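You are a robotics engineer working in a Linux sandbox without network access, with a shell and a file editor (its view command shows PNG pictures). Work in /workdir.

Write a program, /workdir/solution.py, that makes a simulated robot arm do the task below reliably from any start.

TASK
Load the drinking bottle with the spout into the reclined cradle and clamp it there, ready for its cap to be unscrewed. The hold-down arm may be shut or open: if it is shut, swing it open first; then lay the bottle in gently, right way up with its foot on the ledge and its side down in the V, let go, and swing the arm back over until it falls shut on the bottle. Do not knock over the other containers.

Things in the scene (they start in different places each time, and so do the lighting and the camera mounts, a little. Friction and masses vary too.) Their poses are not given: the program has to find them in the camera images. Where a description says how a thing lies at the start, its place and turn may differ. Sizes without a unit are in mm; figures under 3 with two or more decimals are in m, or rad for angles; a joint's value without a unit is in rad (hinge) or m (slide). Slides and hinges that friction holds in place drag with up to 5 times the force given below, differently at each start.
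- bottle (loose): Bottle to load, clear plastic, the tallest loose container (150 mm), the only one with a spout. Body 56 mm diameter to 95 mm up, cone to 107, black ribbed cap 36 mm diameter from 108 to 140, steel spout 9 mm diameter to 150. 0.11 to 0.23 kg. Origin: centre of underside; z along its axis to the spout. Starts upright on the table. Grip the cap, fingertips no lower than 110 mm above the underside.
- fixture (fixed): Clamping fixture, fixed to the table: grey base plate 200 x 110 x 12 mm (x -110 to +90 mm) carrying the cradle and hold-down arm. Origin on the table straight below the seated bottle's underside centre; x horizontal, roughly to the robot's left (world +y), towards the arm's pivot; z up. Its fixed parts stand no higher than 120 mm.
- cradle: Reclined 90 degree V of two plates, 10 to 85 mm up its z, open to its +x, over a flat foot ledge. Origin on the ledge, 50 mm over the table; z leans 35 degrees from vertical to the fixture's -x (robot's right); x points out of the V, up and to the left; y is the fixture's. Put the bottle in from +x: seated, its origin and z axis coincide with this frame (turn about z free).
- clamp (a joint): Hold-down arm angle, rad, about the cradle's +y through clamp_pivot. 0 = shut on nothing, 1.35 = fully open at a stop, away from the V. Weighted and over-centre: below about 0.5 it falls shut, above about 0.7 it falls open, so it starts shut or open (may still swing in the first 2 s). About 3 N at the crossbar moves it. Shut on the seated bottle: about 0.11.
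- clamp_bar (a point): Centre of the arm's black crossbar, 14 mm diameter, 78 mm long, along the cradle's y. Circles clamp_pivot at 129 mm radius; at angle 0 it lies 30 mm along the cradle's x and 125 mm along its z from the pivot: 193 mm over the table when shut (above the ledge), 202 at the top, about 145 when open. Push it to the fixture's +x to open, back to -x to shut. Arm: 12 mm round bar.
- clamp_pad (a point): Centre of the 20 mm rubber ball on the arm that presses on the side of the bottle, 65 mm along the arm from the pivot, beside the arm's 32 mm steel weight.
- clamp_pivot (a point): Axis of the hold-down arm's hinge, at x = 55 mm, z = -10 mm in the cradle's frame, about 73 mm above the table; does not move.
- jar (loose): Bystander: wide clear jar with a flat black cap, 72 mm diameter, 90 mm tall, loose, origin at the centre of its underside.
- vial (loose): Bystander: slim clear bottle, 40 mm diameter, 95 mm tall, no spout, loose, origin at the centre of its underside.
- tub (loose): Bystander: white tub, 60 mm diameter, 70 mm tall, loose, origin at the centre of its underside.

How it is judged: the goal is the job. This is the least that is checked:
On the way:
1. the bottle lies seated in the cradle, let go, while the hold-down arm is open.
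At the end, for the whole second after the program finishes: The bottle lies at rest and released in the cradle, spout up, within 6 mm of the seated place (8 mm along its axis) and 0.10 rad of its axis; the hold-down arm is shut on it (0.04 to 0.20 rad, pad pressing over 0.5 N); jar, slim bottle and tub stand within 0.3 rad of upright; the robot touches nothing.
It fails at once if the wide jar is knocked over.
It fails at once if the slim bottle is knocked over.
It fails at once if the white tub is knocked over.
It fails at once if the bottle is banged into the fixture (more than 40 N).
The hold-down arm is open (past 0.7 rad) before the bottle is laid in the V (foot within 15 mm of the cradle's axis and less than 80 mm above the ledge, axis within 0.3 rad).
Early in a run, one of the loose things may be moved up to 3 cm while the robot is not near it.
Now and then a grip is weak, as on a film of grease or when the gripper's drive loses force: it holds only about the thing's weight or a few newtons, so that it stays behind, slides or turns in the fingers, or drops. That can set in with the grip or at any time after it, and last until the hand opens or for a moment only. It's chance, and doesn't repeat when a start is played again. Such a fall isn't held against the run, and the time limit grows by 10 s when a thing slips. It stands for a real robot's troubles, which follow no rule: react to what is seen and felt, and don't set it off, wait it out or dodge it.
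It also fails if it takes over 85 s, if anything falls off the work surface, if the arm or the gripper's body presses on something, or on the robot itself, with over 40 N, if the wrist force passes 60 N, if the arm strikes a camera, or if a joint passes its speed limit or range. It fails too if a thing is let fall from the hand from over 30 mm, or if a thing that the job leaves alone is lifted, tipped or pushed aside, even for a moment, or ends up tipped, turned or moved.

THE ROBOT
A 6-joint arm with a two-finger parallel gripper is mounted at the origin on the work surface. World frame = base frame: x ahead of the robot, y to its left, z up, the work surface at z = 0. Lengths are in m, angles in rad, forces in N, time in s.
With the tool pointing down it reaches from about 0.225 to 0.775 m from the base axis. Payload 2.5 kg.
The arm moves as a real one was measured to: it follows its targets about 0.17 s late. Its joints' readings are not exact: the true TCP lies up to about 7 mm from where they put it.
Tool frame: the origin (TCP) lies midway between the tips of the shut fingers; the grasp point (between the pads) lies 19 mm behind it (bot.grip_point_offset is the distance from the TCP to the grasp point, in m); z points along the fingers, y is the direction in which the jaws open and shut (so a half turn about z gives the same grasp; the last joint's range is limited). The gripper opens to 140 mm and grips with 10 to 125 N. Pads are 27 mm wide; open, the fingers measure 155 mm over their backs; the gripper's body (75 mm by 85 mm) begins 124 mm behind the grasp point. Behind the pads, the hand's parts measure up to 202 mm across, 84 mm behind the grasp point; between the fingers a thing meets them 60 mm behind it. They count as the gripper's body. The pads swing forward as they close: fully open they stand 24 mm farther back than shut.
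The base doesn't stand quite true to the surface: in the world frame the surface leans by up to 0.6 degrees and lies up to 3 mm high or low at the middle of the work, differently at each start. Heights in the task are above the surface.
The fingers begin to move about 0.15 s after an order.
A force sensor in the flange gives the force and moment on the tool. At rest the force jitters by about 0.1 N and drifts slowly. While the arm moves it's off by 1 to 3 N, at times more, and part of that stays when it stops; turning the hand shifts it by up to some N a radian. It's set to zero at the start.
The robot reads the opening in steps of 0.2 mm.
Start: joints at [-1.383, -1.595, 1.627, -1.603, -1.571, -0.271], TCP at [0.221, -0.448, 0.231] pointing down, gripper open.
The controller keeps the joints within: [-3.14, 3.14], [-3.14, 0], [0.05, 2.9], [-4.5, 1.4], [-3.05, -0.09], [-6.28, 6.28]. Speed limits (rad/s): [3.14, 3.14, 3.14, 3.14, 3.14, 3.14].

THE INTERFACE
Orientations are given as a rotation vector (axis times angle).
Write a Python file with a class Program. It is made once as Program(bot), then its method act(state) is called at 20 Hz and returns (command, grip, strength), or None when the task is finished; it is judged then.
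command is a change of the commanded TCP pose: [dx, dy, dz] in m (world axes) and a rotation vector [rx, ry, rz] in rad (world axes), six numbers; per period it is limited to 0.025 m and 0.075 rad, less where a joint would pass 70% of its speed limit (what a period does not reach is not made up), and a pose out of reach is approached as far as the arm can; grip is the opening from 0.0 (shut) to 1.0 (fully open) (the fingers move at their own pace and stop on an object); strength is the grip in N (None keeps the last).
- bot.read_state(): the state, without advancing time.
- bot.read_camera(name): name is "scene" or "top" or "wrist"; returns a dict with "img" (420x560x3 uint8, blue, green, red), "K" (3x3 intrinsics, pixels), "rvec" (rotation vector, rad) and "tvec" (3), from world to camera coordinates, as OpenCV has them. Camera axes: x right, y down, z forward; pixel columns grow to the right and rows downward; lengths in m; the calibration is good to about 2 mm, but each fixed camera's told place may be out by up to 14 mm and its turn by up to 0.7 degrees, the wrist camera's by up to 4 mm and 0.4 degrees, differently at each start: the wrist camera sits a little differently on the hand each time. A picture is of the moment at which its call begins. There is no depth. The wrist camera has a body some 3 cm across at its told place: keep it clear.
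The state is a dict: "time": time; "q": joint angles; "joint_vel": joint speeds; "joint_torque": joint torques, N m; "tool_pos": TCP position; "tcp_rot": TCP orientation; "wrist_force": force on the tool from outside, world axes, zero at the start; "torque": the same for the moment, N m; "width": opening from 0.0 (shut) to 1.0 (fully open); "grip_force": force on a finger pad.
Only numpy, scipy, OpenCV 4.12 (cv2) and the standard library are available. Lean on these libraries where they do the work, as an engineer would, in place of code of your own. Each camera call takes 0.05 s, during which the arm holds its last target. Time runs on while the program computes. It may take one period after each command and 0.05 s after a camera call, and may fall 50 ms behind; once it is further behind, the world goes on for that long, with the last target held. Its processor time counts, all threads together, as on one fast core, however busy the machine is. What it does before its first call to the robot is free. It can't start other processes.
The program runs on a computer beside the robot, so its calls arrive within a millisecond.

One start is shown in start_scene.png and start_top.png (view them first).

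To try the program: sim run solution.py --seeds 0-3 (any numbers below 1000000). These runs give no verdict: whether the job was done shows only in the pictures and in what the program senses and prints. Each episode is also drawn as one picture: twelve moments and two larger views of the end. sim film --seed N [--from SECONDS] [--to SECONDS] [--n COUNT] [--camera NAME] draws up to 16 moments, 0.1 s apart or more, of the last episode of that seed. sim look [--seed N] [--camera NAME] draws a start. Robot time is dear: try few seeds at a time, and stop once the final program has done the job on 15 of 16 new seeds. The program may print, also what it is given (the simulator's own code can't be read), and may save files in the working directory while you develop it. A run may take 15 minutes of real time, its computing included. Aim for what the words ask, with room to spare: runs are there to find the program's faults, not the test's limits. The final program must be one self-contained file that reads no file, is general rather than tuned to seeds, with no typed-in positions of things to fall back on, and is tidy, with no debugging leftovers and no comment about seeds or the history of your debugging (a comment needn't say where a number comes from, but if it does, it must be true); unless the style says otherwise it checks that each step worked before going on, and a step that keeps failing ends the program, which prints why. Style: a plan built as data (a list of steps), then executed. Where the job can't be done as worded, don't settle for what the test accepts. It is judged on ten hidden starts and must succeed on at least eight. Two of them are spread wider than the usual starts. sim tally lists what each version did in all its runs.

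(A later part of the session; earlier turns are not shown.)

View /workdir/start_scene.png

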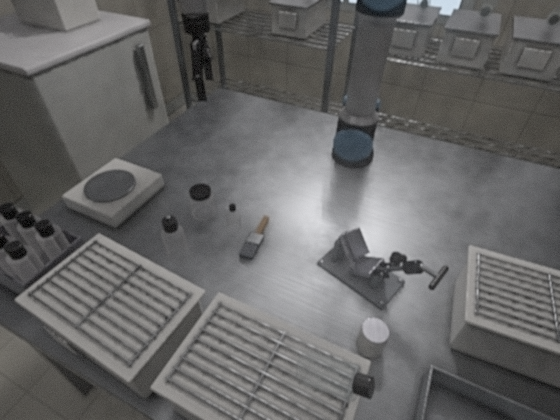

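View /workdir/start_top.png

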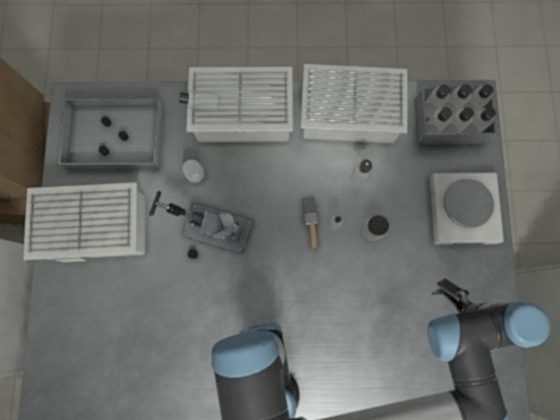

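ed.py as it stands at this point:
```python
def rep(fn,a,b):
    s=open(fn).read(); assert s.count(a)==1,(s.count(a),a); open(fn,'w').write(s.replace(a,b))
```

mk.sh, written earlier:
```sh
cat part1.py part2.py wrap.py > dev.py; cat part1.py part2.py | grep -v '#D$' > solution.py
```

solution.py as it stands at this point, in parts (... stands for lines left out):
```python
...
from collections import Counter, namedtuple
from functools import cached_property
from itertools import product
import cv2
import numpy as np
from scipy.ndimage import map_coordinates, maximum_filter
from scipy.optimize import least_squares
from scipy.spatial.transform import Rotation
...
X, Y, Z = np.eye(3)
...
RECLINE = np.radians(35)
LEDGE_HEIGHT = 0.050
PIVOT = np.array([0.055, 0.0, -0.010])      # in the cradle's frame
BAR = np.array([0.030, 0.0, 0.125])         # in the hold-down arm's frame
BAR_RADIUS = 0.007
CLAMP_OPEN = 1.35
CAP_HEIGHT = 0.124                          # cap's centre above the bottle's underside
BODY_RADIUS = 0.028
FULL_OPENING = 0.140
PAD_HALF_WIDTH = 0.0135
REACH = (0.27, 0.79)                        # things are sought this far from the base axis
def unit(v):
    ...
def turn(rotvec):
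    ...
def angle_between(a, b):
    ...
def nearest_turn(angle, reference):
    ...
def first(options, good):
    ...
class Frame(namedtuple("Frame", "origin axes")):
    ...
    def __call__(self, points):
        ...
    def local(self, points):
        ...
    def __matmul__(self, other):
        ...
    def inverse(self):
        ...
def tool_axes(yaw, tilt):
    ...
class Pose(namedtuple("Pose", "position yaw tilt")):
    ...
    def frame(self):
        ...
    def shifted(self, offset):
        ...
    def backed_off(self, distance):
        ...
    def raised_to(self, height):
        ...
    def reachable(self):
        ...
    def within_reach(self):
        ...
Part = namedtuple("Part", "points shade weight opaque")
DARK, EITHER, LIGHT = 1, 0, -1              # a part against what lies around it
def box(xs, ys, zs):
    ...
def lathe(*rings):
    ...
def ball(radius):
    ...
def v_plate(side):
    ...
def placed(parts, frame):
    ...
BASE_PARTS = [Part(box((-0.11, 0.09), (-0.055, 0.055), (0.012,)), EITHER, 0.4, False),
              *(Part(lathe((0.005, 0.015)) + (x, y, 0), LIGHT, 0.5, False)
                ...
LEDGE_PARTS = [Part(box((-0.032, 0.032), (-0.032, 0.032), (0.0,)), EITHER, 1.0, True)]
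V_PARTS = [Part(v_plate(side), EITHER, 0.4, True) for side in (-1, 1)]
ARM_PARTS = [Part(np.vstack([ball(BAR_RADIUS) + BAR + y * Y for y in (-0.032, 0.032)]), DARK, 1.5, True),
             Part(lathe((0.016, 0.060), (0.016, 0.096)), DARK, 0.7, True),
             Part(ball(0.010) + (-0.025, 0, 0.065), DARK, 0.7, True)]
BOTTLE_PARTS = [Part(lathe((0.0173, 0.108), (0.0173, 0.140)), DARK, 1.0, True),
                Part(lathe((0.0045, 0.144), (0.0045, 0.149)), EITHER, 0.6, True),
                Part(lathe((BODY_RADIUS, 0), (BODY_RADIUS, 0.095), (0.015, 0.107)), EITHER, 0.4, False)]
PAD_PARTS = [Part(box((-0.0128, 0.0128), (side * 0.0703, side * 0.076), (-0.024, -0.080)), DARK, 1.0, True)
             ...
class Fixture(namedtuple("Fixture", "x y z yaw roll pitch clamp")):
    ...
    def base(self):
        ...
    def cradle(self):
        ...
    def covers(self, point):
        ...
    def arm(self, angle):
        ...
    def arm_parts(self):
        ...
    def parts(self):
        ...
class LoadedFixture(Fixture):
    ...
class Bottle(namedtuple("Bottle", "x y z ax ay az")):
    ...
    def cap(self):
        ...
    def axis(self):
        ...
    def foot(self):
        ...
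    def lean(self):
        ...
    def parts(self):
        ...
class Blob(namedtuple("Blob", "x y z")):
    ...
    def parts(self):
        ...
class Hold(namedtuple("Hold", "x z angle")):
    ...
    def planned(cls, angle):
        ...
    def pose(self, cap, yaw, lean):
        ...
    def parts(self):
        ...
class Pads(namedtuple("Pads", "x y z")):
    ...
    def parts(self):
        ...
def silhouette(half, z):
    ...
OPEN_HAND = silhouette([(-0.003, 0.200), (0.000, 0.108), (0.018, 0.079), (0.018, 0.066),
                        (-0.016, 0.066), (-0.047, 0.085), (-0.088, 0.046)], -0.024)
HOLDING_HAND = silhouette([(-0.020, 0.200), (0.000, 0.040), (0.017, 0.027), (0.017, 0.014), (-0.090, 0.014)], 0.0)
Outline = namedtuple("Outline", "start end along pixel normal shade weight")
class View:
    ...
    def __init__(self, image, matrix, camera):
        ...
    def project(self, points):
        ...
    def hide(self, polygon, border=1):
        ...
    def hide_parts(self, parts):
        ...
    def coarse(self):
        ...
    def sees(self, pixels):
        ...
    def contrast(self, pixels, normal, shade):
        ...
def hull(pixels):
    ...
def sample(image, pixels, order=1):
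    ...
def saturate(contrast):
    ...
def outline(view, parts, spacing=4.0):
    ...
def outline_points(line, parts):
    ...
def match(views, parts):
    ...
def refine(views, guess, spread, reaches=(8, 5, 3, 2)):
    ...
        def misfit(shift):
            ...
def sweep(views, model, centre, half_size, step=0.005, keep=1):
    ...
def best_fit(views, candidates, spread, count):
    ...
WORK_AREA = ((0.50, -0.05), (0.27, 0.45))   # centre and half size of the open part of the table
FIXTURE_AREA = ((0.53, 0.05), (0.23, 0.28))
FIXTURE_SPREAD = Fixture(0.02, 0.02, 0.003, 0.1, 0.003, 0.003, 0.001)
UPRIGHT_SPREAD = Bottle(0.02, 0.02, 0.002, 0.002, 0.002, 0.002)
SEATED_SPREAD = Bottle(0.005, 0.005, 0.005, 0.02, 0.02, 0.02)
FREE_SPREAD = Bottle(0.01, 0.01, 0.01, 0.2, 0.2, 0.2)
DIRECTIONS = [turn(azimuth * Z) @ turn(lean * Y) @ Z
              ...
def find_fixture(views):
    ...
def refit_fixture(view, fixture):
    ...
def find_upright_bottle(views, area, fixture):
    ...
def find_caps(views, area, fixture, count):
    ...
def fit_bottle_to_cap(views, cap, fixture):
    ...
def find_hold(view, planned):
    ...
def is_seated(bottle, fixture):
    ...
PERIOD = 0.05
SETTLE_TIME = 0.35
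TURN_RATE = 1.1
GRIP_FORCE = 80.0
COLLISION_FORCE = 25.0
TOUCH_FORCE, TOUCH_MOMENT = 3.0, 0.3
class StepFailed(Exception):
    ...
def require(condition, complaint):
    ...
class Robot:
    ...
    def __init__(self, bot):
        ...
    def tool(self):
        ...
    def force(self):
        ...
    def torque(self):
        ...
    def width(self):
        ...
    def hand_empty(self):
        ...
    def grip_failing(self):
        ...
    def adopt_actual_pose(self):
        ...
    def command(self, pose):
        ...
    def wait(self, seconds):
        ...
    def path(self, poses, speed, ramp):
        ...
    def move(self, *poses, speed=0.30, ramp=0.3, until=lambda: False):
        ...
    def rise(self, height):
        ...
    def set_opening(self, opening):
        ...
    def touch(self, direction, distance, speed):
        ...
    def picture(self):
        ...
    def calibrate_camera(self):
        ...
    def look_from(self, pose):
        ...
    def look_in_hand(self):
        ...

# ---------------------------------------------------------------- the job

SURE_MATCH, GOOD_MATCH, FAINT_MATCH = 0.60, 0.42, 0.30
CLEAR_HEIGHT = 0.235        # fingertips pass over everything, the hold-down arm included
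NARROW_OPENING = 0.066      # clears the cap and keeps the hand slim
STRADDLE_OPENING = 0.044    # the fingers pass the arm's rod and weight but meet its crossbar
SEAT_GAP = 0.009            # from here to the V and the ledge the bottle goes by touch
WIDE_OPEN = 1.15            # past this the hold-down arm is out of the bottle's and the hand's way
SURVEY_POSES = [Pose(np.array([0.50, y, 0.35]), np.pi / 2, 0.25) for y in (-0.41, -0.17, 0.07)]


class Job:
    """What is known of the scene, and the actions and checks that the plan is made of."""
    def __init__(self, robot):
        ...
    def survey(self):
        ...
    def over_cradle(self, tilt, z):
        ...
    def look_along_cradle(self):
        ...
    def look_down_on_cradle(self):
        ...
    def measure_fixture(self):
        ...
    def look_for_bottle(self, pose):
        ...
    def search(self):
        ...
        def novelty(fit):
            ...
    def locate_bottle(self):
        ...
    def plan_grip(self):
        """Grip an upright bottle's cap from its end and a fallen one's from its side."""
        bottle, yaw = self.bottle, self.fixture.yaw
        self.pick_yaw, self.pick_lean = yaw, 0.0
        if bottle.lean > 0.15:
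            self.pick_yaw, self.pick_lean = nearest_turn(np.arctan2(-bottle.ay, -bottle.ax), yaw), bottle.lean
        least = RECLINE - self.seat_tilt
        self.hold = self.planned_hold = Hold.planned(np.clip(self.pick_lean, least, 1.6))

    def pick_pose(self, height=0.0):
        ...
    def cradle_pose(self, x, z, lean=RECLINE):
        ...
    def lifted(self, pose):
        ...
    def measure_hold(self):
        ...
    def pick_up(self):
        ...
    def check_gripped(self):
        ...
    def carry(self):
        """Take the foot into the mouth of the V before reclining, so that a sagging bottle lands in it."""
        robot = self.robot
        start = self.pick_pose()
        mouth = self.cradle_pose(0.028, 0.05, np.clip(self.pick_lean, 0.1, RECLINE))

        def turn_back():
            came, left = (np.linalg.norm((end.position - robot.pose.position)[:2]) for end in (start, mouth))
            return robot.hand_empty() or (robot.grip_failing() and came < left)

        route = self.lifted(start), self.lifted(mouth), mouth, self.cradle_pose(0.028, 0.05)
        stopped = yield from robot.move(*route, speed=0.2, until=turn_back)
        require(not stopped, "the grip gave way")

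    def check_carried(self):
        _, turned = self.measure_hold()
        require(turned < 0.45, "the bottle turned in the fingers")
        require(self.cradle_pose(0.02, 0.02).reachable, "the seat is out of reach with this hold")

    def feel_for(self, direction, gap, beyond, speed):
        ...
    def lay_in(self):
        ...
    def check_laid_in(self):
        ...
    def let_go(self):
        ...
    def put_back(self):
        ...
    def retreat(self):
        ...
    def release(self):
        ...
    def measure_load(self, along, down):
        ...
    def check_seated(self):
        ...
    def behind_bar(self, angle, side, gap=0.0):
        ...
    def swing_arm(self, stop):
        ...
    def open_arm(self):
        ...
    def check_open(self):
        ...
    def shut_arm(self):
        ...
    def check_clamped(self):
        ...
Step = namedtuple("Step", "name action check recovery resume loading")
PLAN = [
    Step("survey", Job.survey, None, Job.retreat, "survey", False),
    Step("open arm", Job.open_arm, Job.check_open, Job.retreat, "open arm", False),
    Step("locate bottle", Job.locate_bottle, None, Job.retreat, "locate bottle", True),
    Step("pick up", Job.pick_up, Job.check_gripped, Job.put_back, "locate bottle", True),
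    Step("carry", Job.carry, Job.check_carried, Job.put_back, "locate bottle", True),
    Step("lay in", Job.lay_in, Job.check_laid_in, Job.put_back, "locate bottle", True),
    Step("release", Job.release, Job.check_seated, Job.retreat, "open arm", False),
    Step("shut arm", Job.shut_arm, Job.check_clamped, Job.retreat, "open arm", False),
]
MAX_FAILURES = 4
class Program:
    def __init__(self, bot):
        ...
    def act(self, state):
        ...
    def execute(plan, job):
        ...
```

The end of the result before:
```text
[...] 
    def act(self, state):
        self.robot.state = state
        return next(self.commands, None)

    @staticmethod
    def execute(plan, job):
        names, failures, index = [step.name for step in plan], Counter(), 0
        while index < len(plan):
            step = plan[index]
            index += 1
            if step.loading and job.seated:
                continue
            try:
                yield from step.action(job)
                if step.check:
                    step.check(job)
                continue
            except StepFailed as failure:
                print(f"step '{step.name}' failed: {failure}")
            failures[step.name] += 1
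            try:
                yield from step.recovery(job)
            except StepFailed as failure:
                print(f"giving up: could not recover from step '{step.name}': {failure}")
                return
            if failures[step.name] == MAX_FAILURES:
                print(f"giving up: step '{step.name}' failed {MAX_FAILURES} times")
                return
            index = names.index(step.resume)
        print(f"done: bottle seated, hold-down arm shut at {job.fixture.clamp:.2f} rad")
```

```bash
cd /workdir; python3 - <<'E'
from ed import rep
rep('part2.py','''        least = RECLINE - self.seat_tilt
        self.hold = self.planned_hold = Hold.planned(np.clip(self.pick_lean, least, 1.6))
''','''        least = max(RECLINE - self.seat_tilt, self.pick_lean - 0.6)
        for angle in np.linspace(np.clip(self.pick_lean, least, 1.6), least, 7):
            self.hold = self.planned_hold = Hold.planned(angle)
            if self.cradle_pose(*MOUTH).reachable:
                break
''')
rep('part2.py',"self.cradle_pose(0.028, 0.05, np","self.cradle_pose(*MOUTH, np")
rep('part2.py',"self.cradle_pose(0.028, 0.05)","self.cradle_pose(*MOUTH)")
rep('part2.py',"require(self.cradle_pose(0.02, 0.02).reachable","require(self.cradle_pose(*MOUTH).reachable")
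rep('part2.py',"SEAT_GAP = ","MOUTH = (0.028, 0.050)      # x and z in the cradle's frame at which the bottle's foot enters the V\nSEAT_GAP = ")
E
sh mk.sh; python3 -m pyflakes solution.py; sim run solution.py --seeds 200-207
```

```text
seed 200: ran (44.49 s, 2.34 s of it while the program computed)
  peaks (forces smoothed over 0.04 s; joint_speed as a share of its limit): {'wrist_N': 14.49, 'joint_speed': 0.52}
  printed:
    done: bottle seated, hold-down arm shut at 0.13 rad
seed 201: ran (46.39 s, 2.24 s of it while the program computed)
  peaks (forces smoothed over 0.04 s; joint_speed as a share of its limit): {'wrist_N': 14.5, 'joint_speed': 0.39}
  printed:
    done: bottle seated, hold-down arm shut at 0.11 rad
seed 202: ran (46.02 s, 2.17 s of it while the program computed)
  peaks (forces smoothed over 0.04 s; joint_speed as a share of its limit): {'wrist_N': 15.84, 'joint_speed': 0.38}
  printed:
    done: bottle seated, hold-down arm shut at 0.10 rad
seed 203: ran (54.57 s, 2.17 s of it while the program computed)
  peaks (forces smoothed over 0.04 s; joint_speed as a share of its limit): {'wrist_N': 14.62, 'joint_speed': 0.37}
  printed:
    step 'pick up' failed: the grip is weak
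    done: bottle seated, hold-down arm shut at 0.12 rad
seed 204: ran (47.6 s, 2.3 s of it while the program computed)
  peaks (forces smoothed over 0.04 s; joint_speed as a share of its limit): {'wrist_N': 13.31, 'joint_speed': 0.45}
  printed:
    done: bottle seated, hold-down arm shut at 0.11 rad
seed 205: ran (46.56 s, 2.26 s of it while the program computed)
  peaks (forces smoothed over 0.04 s; joint_speed as a share of its limit): {'wrist_N': 13.16, 'joint_speed': 0.48}
  printed:
    done: bottle seated, hold-down arm shut at 0.12 rad
seed 206: ran (45.83 s, 2.18 s of it while the program computed)
  peaks (forces smoothed over 0.04 s; joint_speed as a share of its limit): {'wrist_N': 14.88, 'joint_speed': 0.37}
  printed:
    done: bottle seated, hold-down arm shut at 0.11 rad
seed 207: ran (56.66 s, 1.96 s of it while the program computed)
  peaks (forces smoothed over 0.04 s; joint_speed as a share of its limit): {'wrist_N': 12.45, 'joint_speed': 0.38}
  printed:
    step 'carry' failed: the grip gave way
    done: bottle seated, hold-down arm shut at 0.10 rad
seed 200 drawn, picture: /workdir/pics/film_35_200.png
seed 201 drawn, picture: /workdir/pics/film_35_201.png
seed 202 drawn, picture: /workdir/pics/film_35_202.png
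seed 203 drawn, picture: /workdir/pics/film_35_203.png
seed 204 drawn, picture: /workdir/pics/film_35_204.png
seed 205 drawn, picture: /workdir/pics/film_35_205.png
seed 206 drawn, picture: /workdir/pics/film_35_206.png
seed 207 drawn, picture: /workdir/pics/film_35_207.png
8 run
```

```bash
cd /workdir; sim run solution.py --seeds 208-215; python3 - <<'E'
import cv2,glob,numpy as np
for k,n in((200,'m.png'),(208,'m2.png')):
    I=[]
    for s in range(k,k+8):
        im=cv2.imread(sorted(glob.glob(f'pics/film_*_{s}.png'))[-1])[675:]
        im=cv2.convertScaleAbs(np.hstack([im[:400,170:430],im[:400,640:1160]]),alpha=1.3);cv2.putText(im,str(s),(5,25),0,.8,(0,0,255),2);I.append(im)
    cv2.imwrite(n,np.vstack([np.hstack(I[i:i+2]) for i in range(0,8,2)]))
E
```

View /workdir/m.png

View /workdir/m2.png

```text
seed 208: ran (47.63 s, 2.23 s of it while the program computed)
  peaks (forces smoothed over 0.04 s; joint_speed as a share of its limit): {'wrist_N': 13.7, 'joint_speed': 0.41}
  printed:
    done: bottle seated, hold-down arm shut at 0.12 rad
seed 209: ran (54.36 s, 2.21 s of it while the program computed)
  peaks (forces smoothed over 0.04 s; joint_speed as a share of its limit): {'wrist_N': 14.65, 'joint_speed': 0.45}
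  printed:
    step 'pick up' failed: the grip is weak
    done: bottle seated, hold-down arm shut at 0.10 rad
seed 210: ran (45.13 s, 1.98 s of it while the program computed)
  peaks (forces smoothed over 0.04 s; joint_speed as a share of its limit): {'wrist_N': 11.03, 'joint_speed': 0.35}
  printed:
    done: bottle seated, hold-down arm shut at 0.12 rad
seed 211: ran (50.22 s, 2.02 s of it while the program computed)
  peaks (forces smoothed over 0.04 s; joint_speed as a share of its limit): {'wrist_N': 11.09, 'joint_speed': 0.35}
  printed:
    step 'carry' failed: the grip gave way
    done: bottle seated, hold-down arm shut at 0.13 rad
seed 212: ran (38.9 s, 2.3 s of it while the program computed)
  peaks (forces smoothed over 0.04 s; joint_speed as a share of its limit): {'wrist_N': 20.61, 'joint_speed': 0.35}
  printed:
    done: bottle seated, hold-down arm shut at 0.13 rad
seed 213: ran (46.81 s, 2.31 s of it while the program computed)
  peaks (forces smoothed over 0.04 s; joint_speed as a share of its limit): {'wrist_N': 16.0, 'joint_speed': 0.39}
  printed:
    done: bottle seated, hold-down arm shut at 0.12 rad
seed 214: ran (48.01 s, 2.06 s of it while the program computed)
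  peaks (forces smoothed over 0.04 s; joint_speed as a share of its limit): {'wrist_N': 15.81, 'joint_speed': 0.47}
  printed:
    done: bottle seated, hold-down arm shut at 0.13 rad
seed 215: ran (84.2 s, 3.05 s of it while the program computed)
  peaks (forces smoothed over 0.04 s; joint_speed as a share of its limit): {'wrist_N': 18.13, 'joint_speed': 0.39}
  printed:
    step 'shut arm' failed: the bottle is not seated in the cradle
    done: bottle seated, hold-down arm shut at 0.12 rad
seed 208 drawn, picture: /workdir/pics/film_43_208.png
seed 209 drawn, picture: /workdir/pics/film_43_209.png
seed 210 drawn, picture: /workdir/pics/film_43_210.png
seed 211 drawn, picture: /workdir/pics/film_43_211.png
seed 212 drawn, picture: /workdir/pics/film_43_212.png
seed 213 drawn, picture: /workdir/pics/film_43_213.png
seed 214 drawn, picture: /workdir/pics/film_43_214.png
seed 215 drawn, picture: /workdir/pics/film_43_215.png
8 run
```

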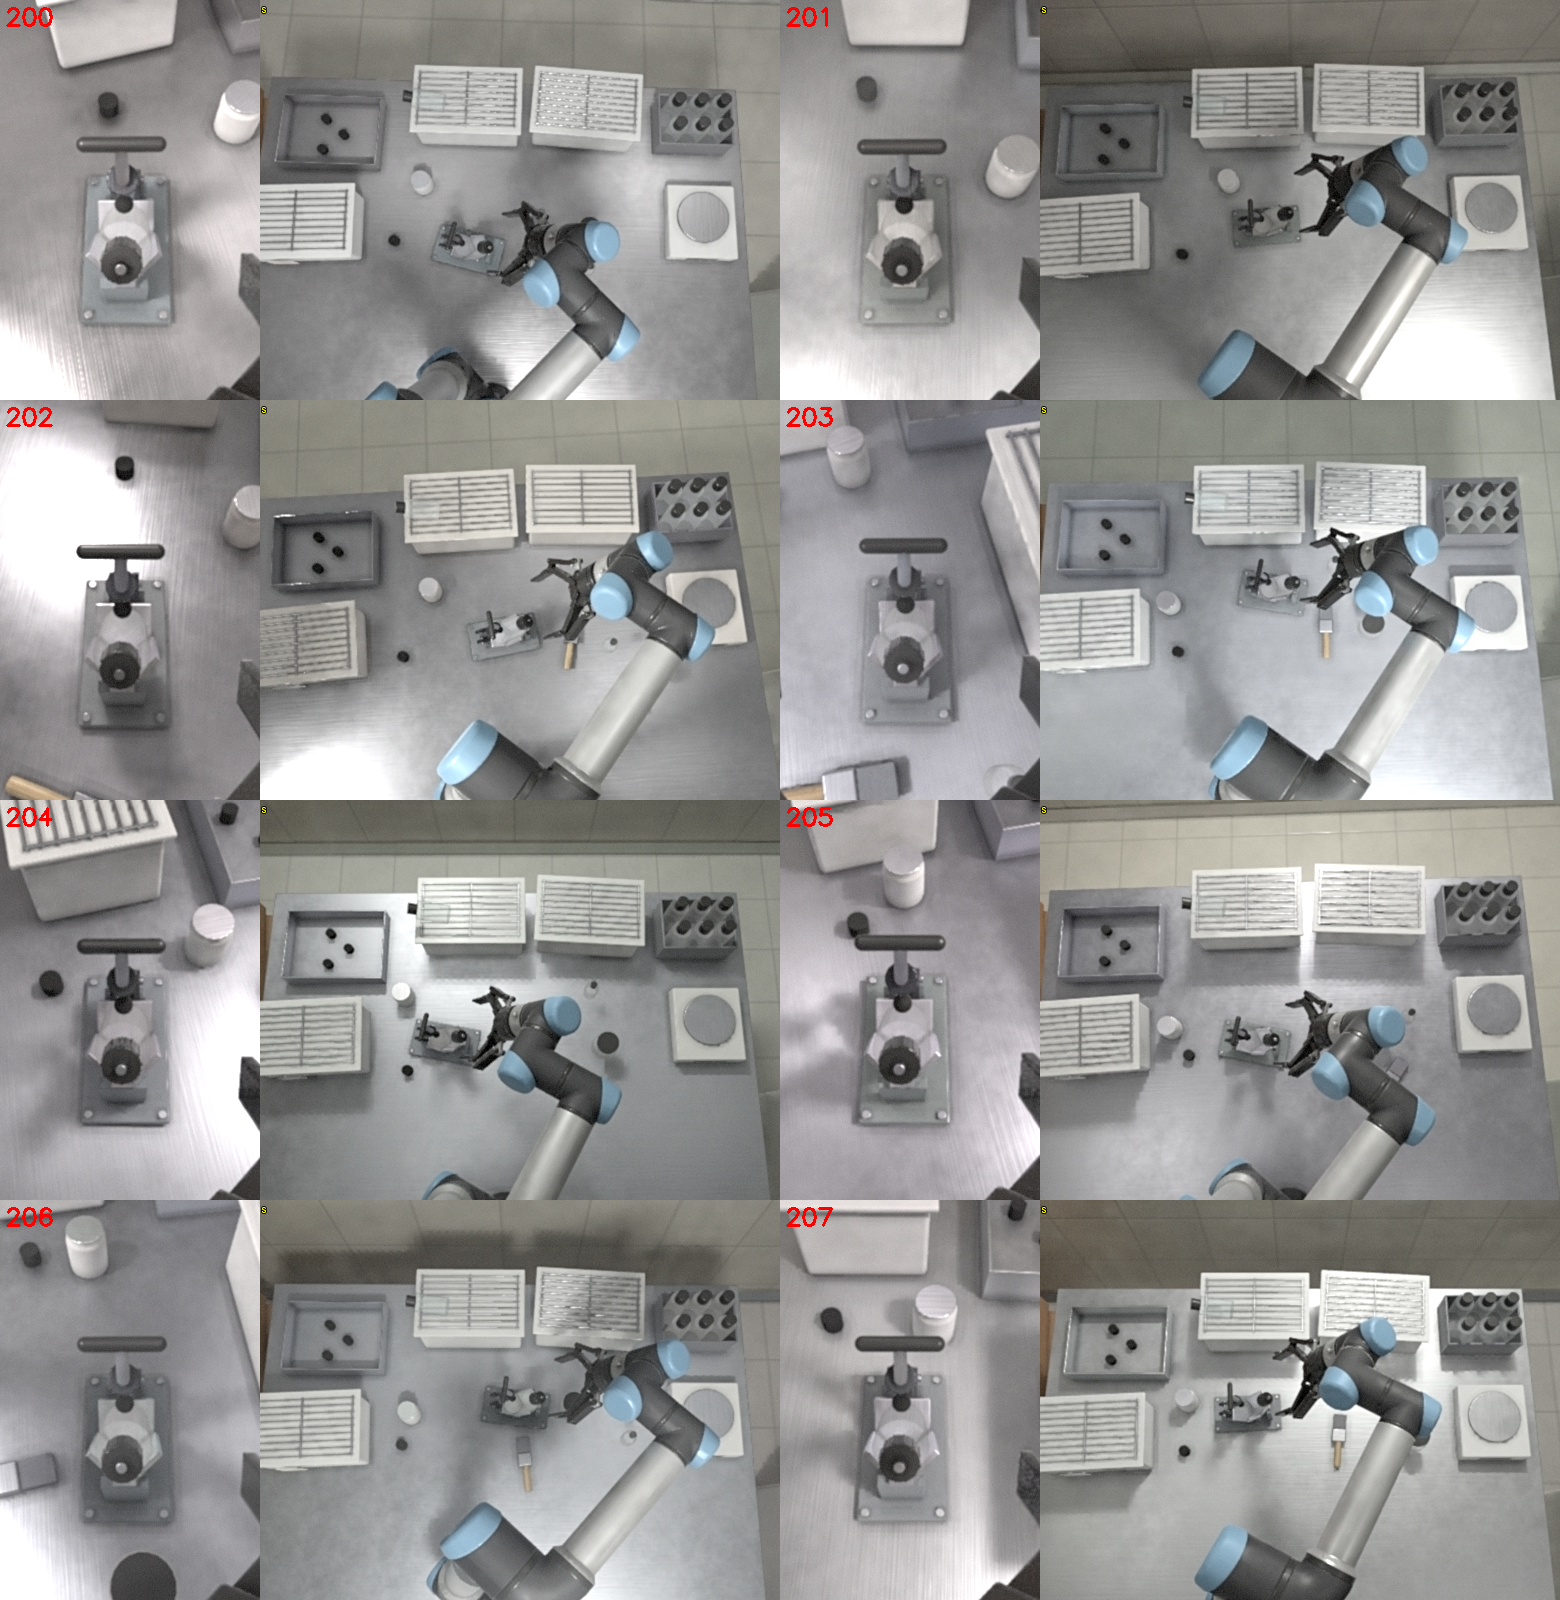

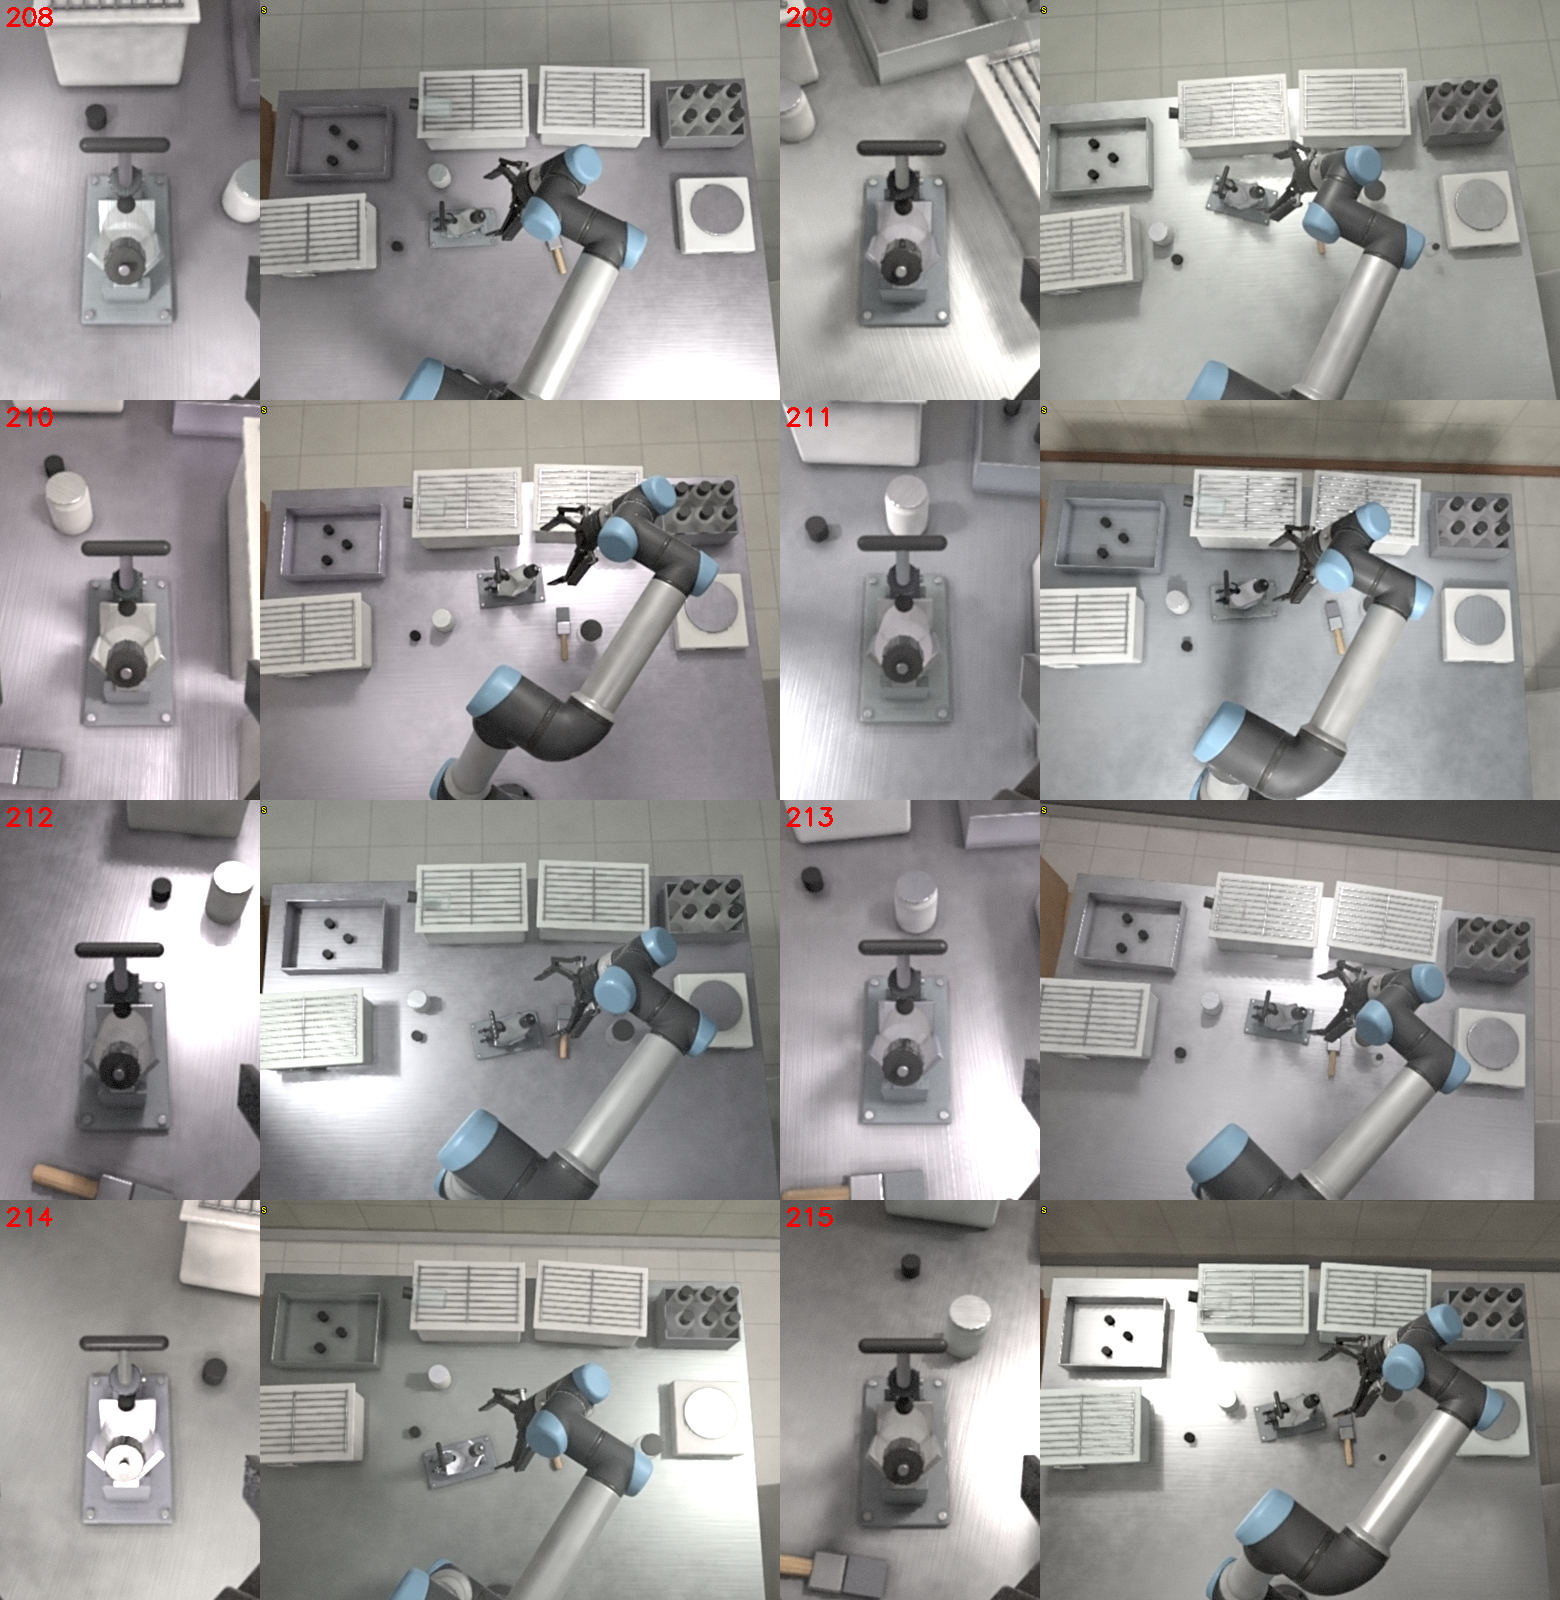

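```bash
cd /workdir; cp solution.py sol_v1.py; cp $(sim film --seed 215 --from 34 --to 46 --n 16 --camera wrist | grep -o '/workdir.*png') m.png
```

View /workdir/m.png

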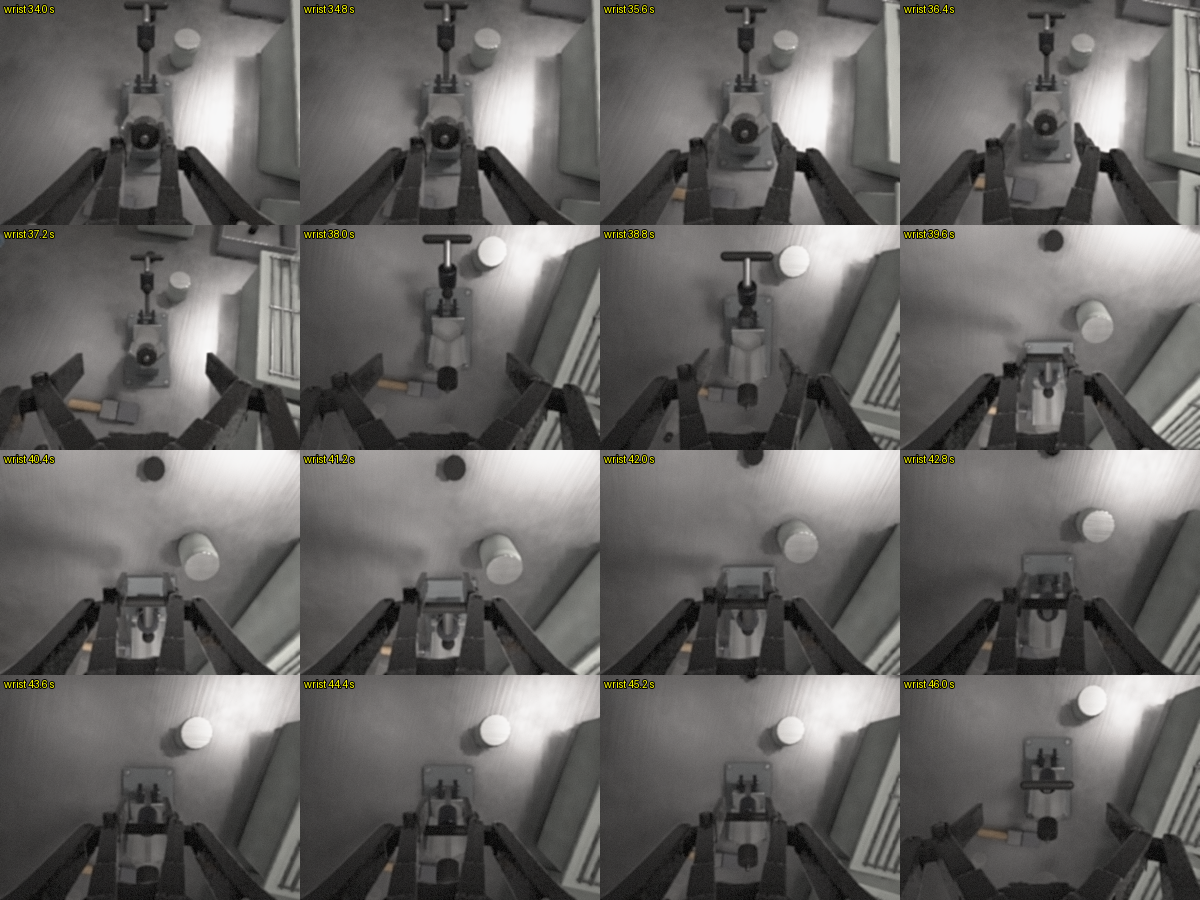

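```bash
cd /workdir; sim run dev.py --seeds 214-215 | tee out2.txt | cut -c1-200
```

```text
seed 214: ran (48.08 s, 2.18 s of it while the program computed)
  peaks (forces smoothed over 0.04 s; joint_speed as a share of its limit): {'wrist_N': 15.7, 'joint_speed': 0.47}
  printed:
    == 0.0 survey
    cal 0.4852304479648127 [0.0016 0.0008 0.    ]
    LOG /workdir/data/r58578751.pkl
    fix 0.652302340954157 [ 0.414   0.1254 -0.0018  1.8548 -0.0046 -0.      0.0202]
    bot 0.8019787551604587 [ 0.5388 -0.3406  0.1217 -0.0005 -0.      1.    ]
    == 6.0 open arm
    meas 0.6760398850956335 [ 0.4132  0.1273 -0.0015  1.857  -0.0084  0.0005  0.0179] 0.6108652381980153
    meas 0.6956711839260266 [ 0.4135  0.127   0.001   1.8563 -0.0099  0.0023  1.3501] 0.6108652381980153
    == 16.8 locate bottle
    near 0.6653168208339512 [ 0.5376 -0.3375  0.1239 -0.0001 -0.0002  1.    ]
    both [ 0.5377 -0.3378  0.1252 -0.0013 -0.0002  1.    ] 0.7908426081260646
    last [ 0.5379 -0.3379  0.1252 -0.0024  0.      1.    ] 0.7955507811031731
    == 20.2 pick up
    hold 0.7298932410683291 [ 0.    -0.005  0.   ] 0.031806 78.59295666217804
    == 23.5 carry
    hold 0.6090469672068725 [ 0.    -0.005  0.   ] 0.031806 78.62095579504967
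    == 27.7 lay in
    touch -0.0036126455000779 [ 0.3294 -0.5005  0.0109]
    touch 0.00017806696738457517 [ 0.1988 -0.4973  0.0104]
    touch -0.001558800044195742 [-0.3702 -0.2814 -0.0022]
    touch 0.0002639990876219872 [ 0.5904 -0.0109  0.0195]
    == 34.5 release
    load 0.683824357631884 [ 0.4137  0.1271  0.0007  1.858  -0.0101  0.0047  1.3501] 0.6902626256592896 [ 0.4155  0.1281  0.0027  1.8601 -0.0121  0.0057  1.3502]
    seat 0.641748604879327 [0.0028 0.0011 0.1265] [0.0048 0.0005 0.0026]
    == 37.9 shut arm
    load 0.6886837561846236 [ 0.4134  0.1274 -0.001   1.8564 -0.0119  0.0035  0.1305] 0.7035441179447782 [ 0.4154  0.1275  0.0002  1.8555 -0.0156  0.0032  0.1143]
    seat 0.6561036743366592 [0.0039 0.     0.1278] [ 0.0062 -0.0005  0.0038]
    done: bottle seated, hold-down arm shut at 0.13 rad
seed 215: ran (48.46 s, 2.46 s of it while the program computed)
  peaks (forces smoothed over 0.04 s; joint_speed as a share of its limit): {'wrist_N': 17.26, 'joint_speed': 0.36}
  printed:
    == 0.0 survey
    cal 0.5914663234502353 [0.0013 0.0002 0.0005]
    LOG /workdir/data/r58581717.pkl
    fix 0.6126899164634626 [ 0.5524 -0.0024 -0.0013  1.8255  0.0033  0.0026  0.009 ]
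    bot 0.6538013658953044 [ 0.3947 -0.4368  0.1224 -0.      0.0001  1.    ]
    == 6.0 open arm
    meas 0.6231178373963175 [ 0.552  -0.0016 -0.0005  1.8297  0.0057  0.0033  0.0126] 0.6108652381980153
    meas 0.59065453623504 [ 0.5519 -0.0013 -0.0014  1.8236  0.0063  0.0055  1.3501] 0.6108652381980153
    == 17.3 locate bottle
    near 0.6932504534618487 [ 0.3961 -0.4348  0.1227  0.0001  0.0004  1.    ]
    both [ 0.3963 -0.4355  0.1273  0.0003  0.0006  1.    ] 0.6490140547277826
    last [ 0.3968 -0.4356  0.1273  0.0003  0.0009  1.    ] 0.6516962227047861
    == 20.7 pick up
    hold 0.6537759330544652 [ 0.    -0.005  0.   ] 0.031806 78.48871931433678
    == 24.0 carry
    hold 0.7320300757574376 [ 0.    -0.005  0.   ] 0.031806 78.5337133705616
    == 28.2 lay in
    touch -0.004795230673560568 [-0.2693 -0.3884 -0.0078]
    touch 0.00017744760936571008 [-0.1108 -0.323  -0.0149]
    touch -0.0007587285508163797 [ 0.3277 -0.0309 -0.0056]
    touch -0.00010775219022099506 [ 0.2834  0.0908 -0.0012]
    == 34.8 release
    load 0.5756961430276244 [ 0.5518 -0.0017 -0.0009  1.8218  0.0064  0.0074  1.3501] 0.6773248805365791 [ 0.5542 -0.0009 -0.0016  1.8239  0.0046  0.0074  1.3501]
    seat 0.7356323626789998 [ 0.0034 -0.0001  0.1292] [0.0043 0.004  0.0053]
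    == 38.2 shut arm
    load 0.6676069656774688 [ 0.552  -0.0017 -0.0018  1.8327  0.0081  0.0064  0.1326] 0.6082740191191401 [ 0.5533 -0.0012 -0.0009  1.821   0.0072  0.0059  0.1148]
    seat 0.7464115688730294 [0.0034 0.     0.1284] [ 0.0041 -0.0003  0.0044]
    done: bottle seated, hold-down arm shut at 0.13 rad
seed 214 drawn, picture: /workdir/pics/film_45_214.png
seed 215 drawn, picture: /workdir/pics/film_45_215.png
2 run
```

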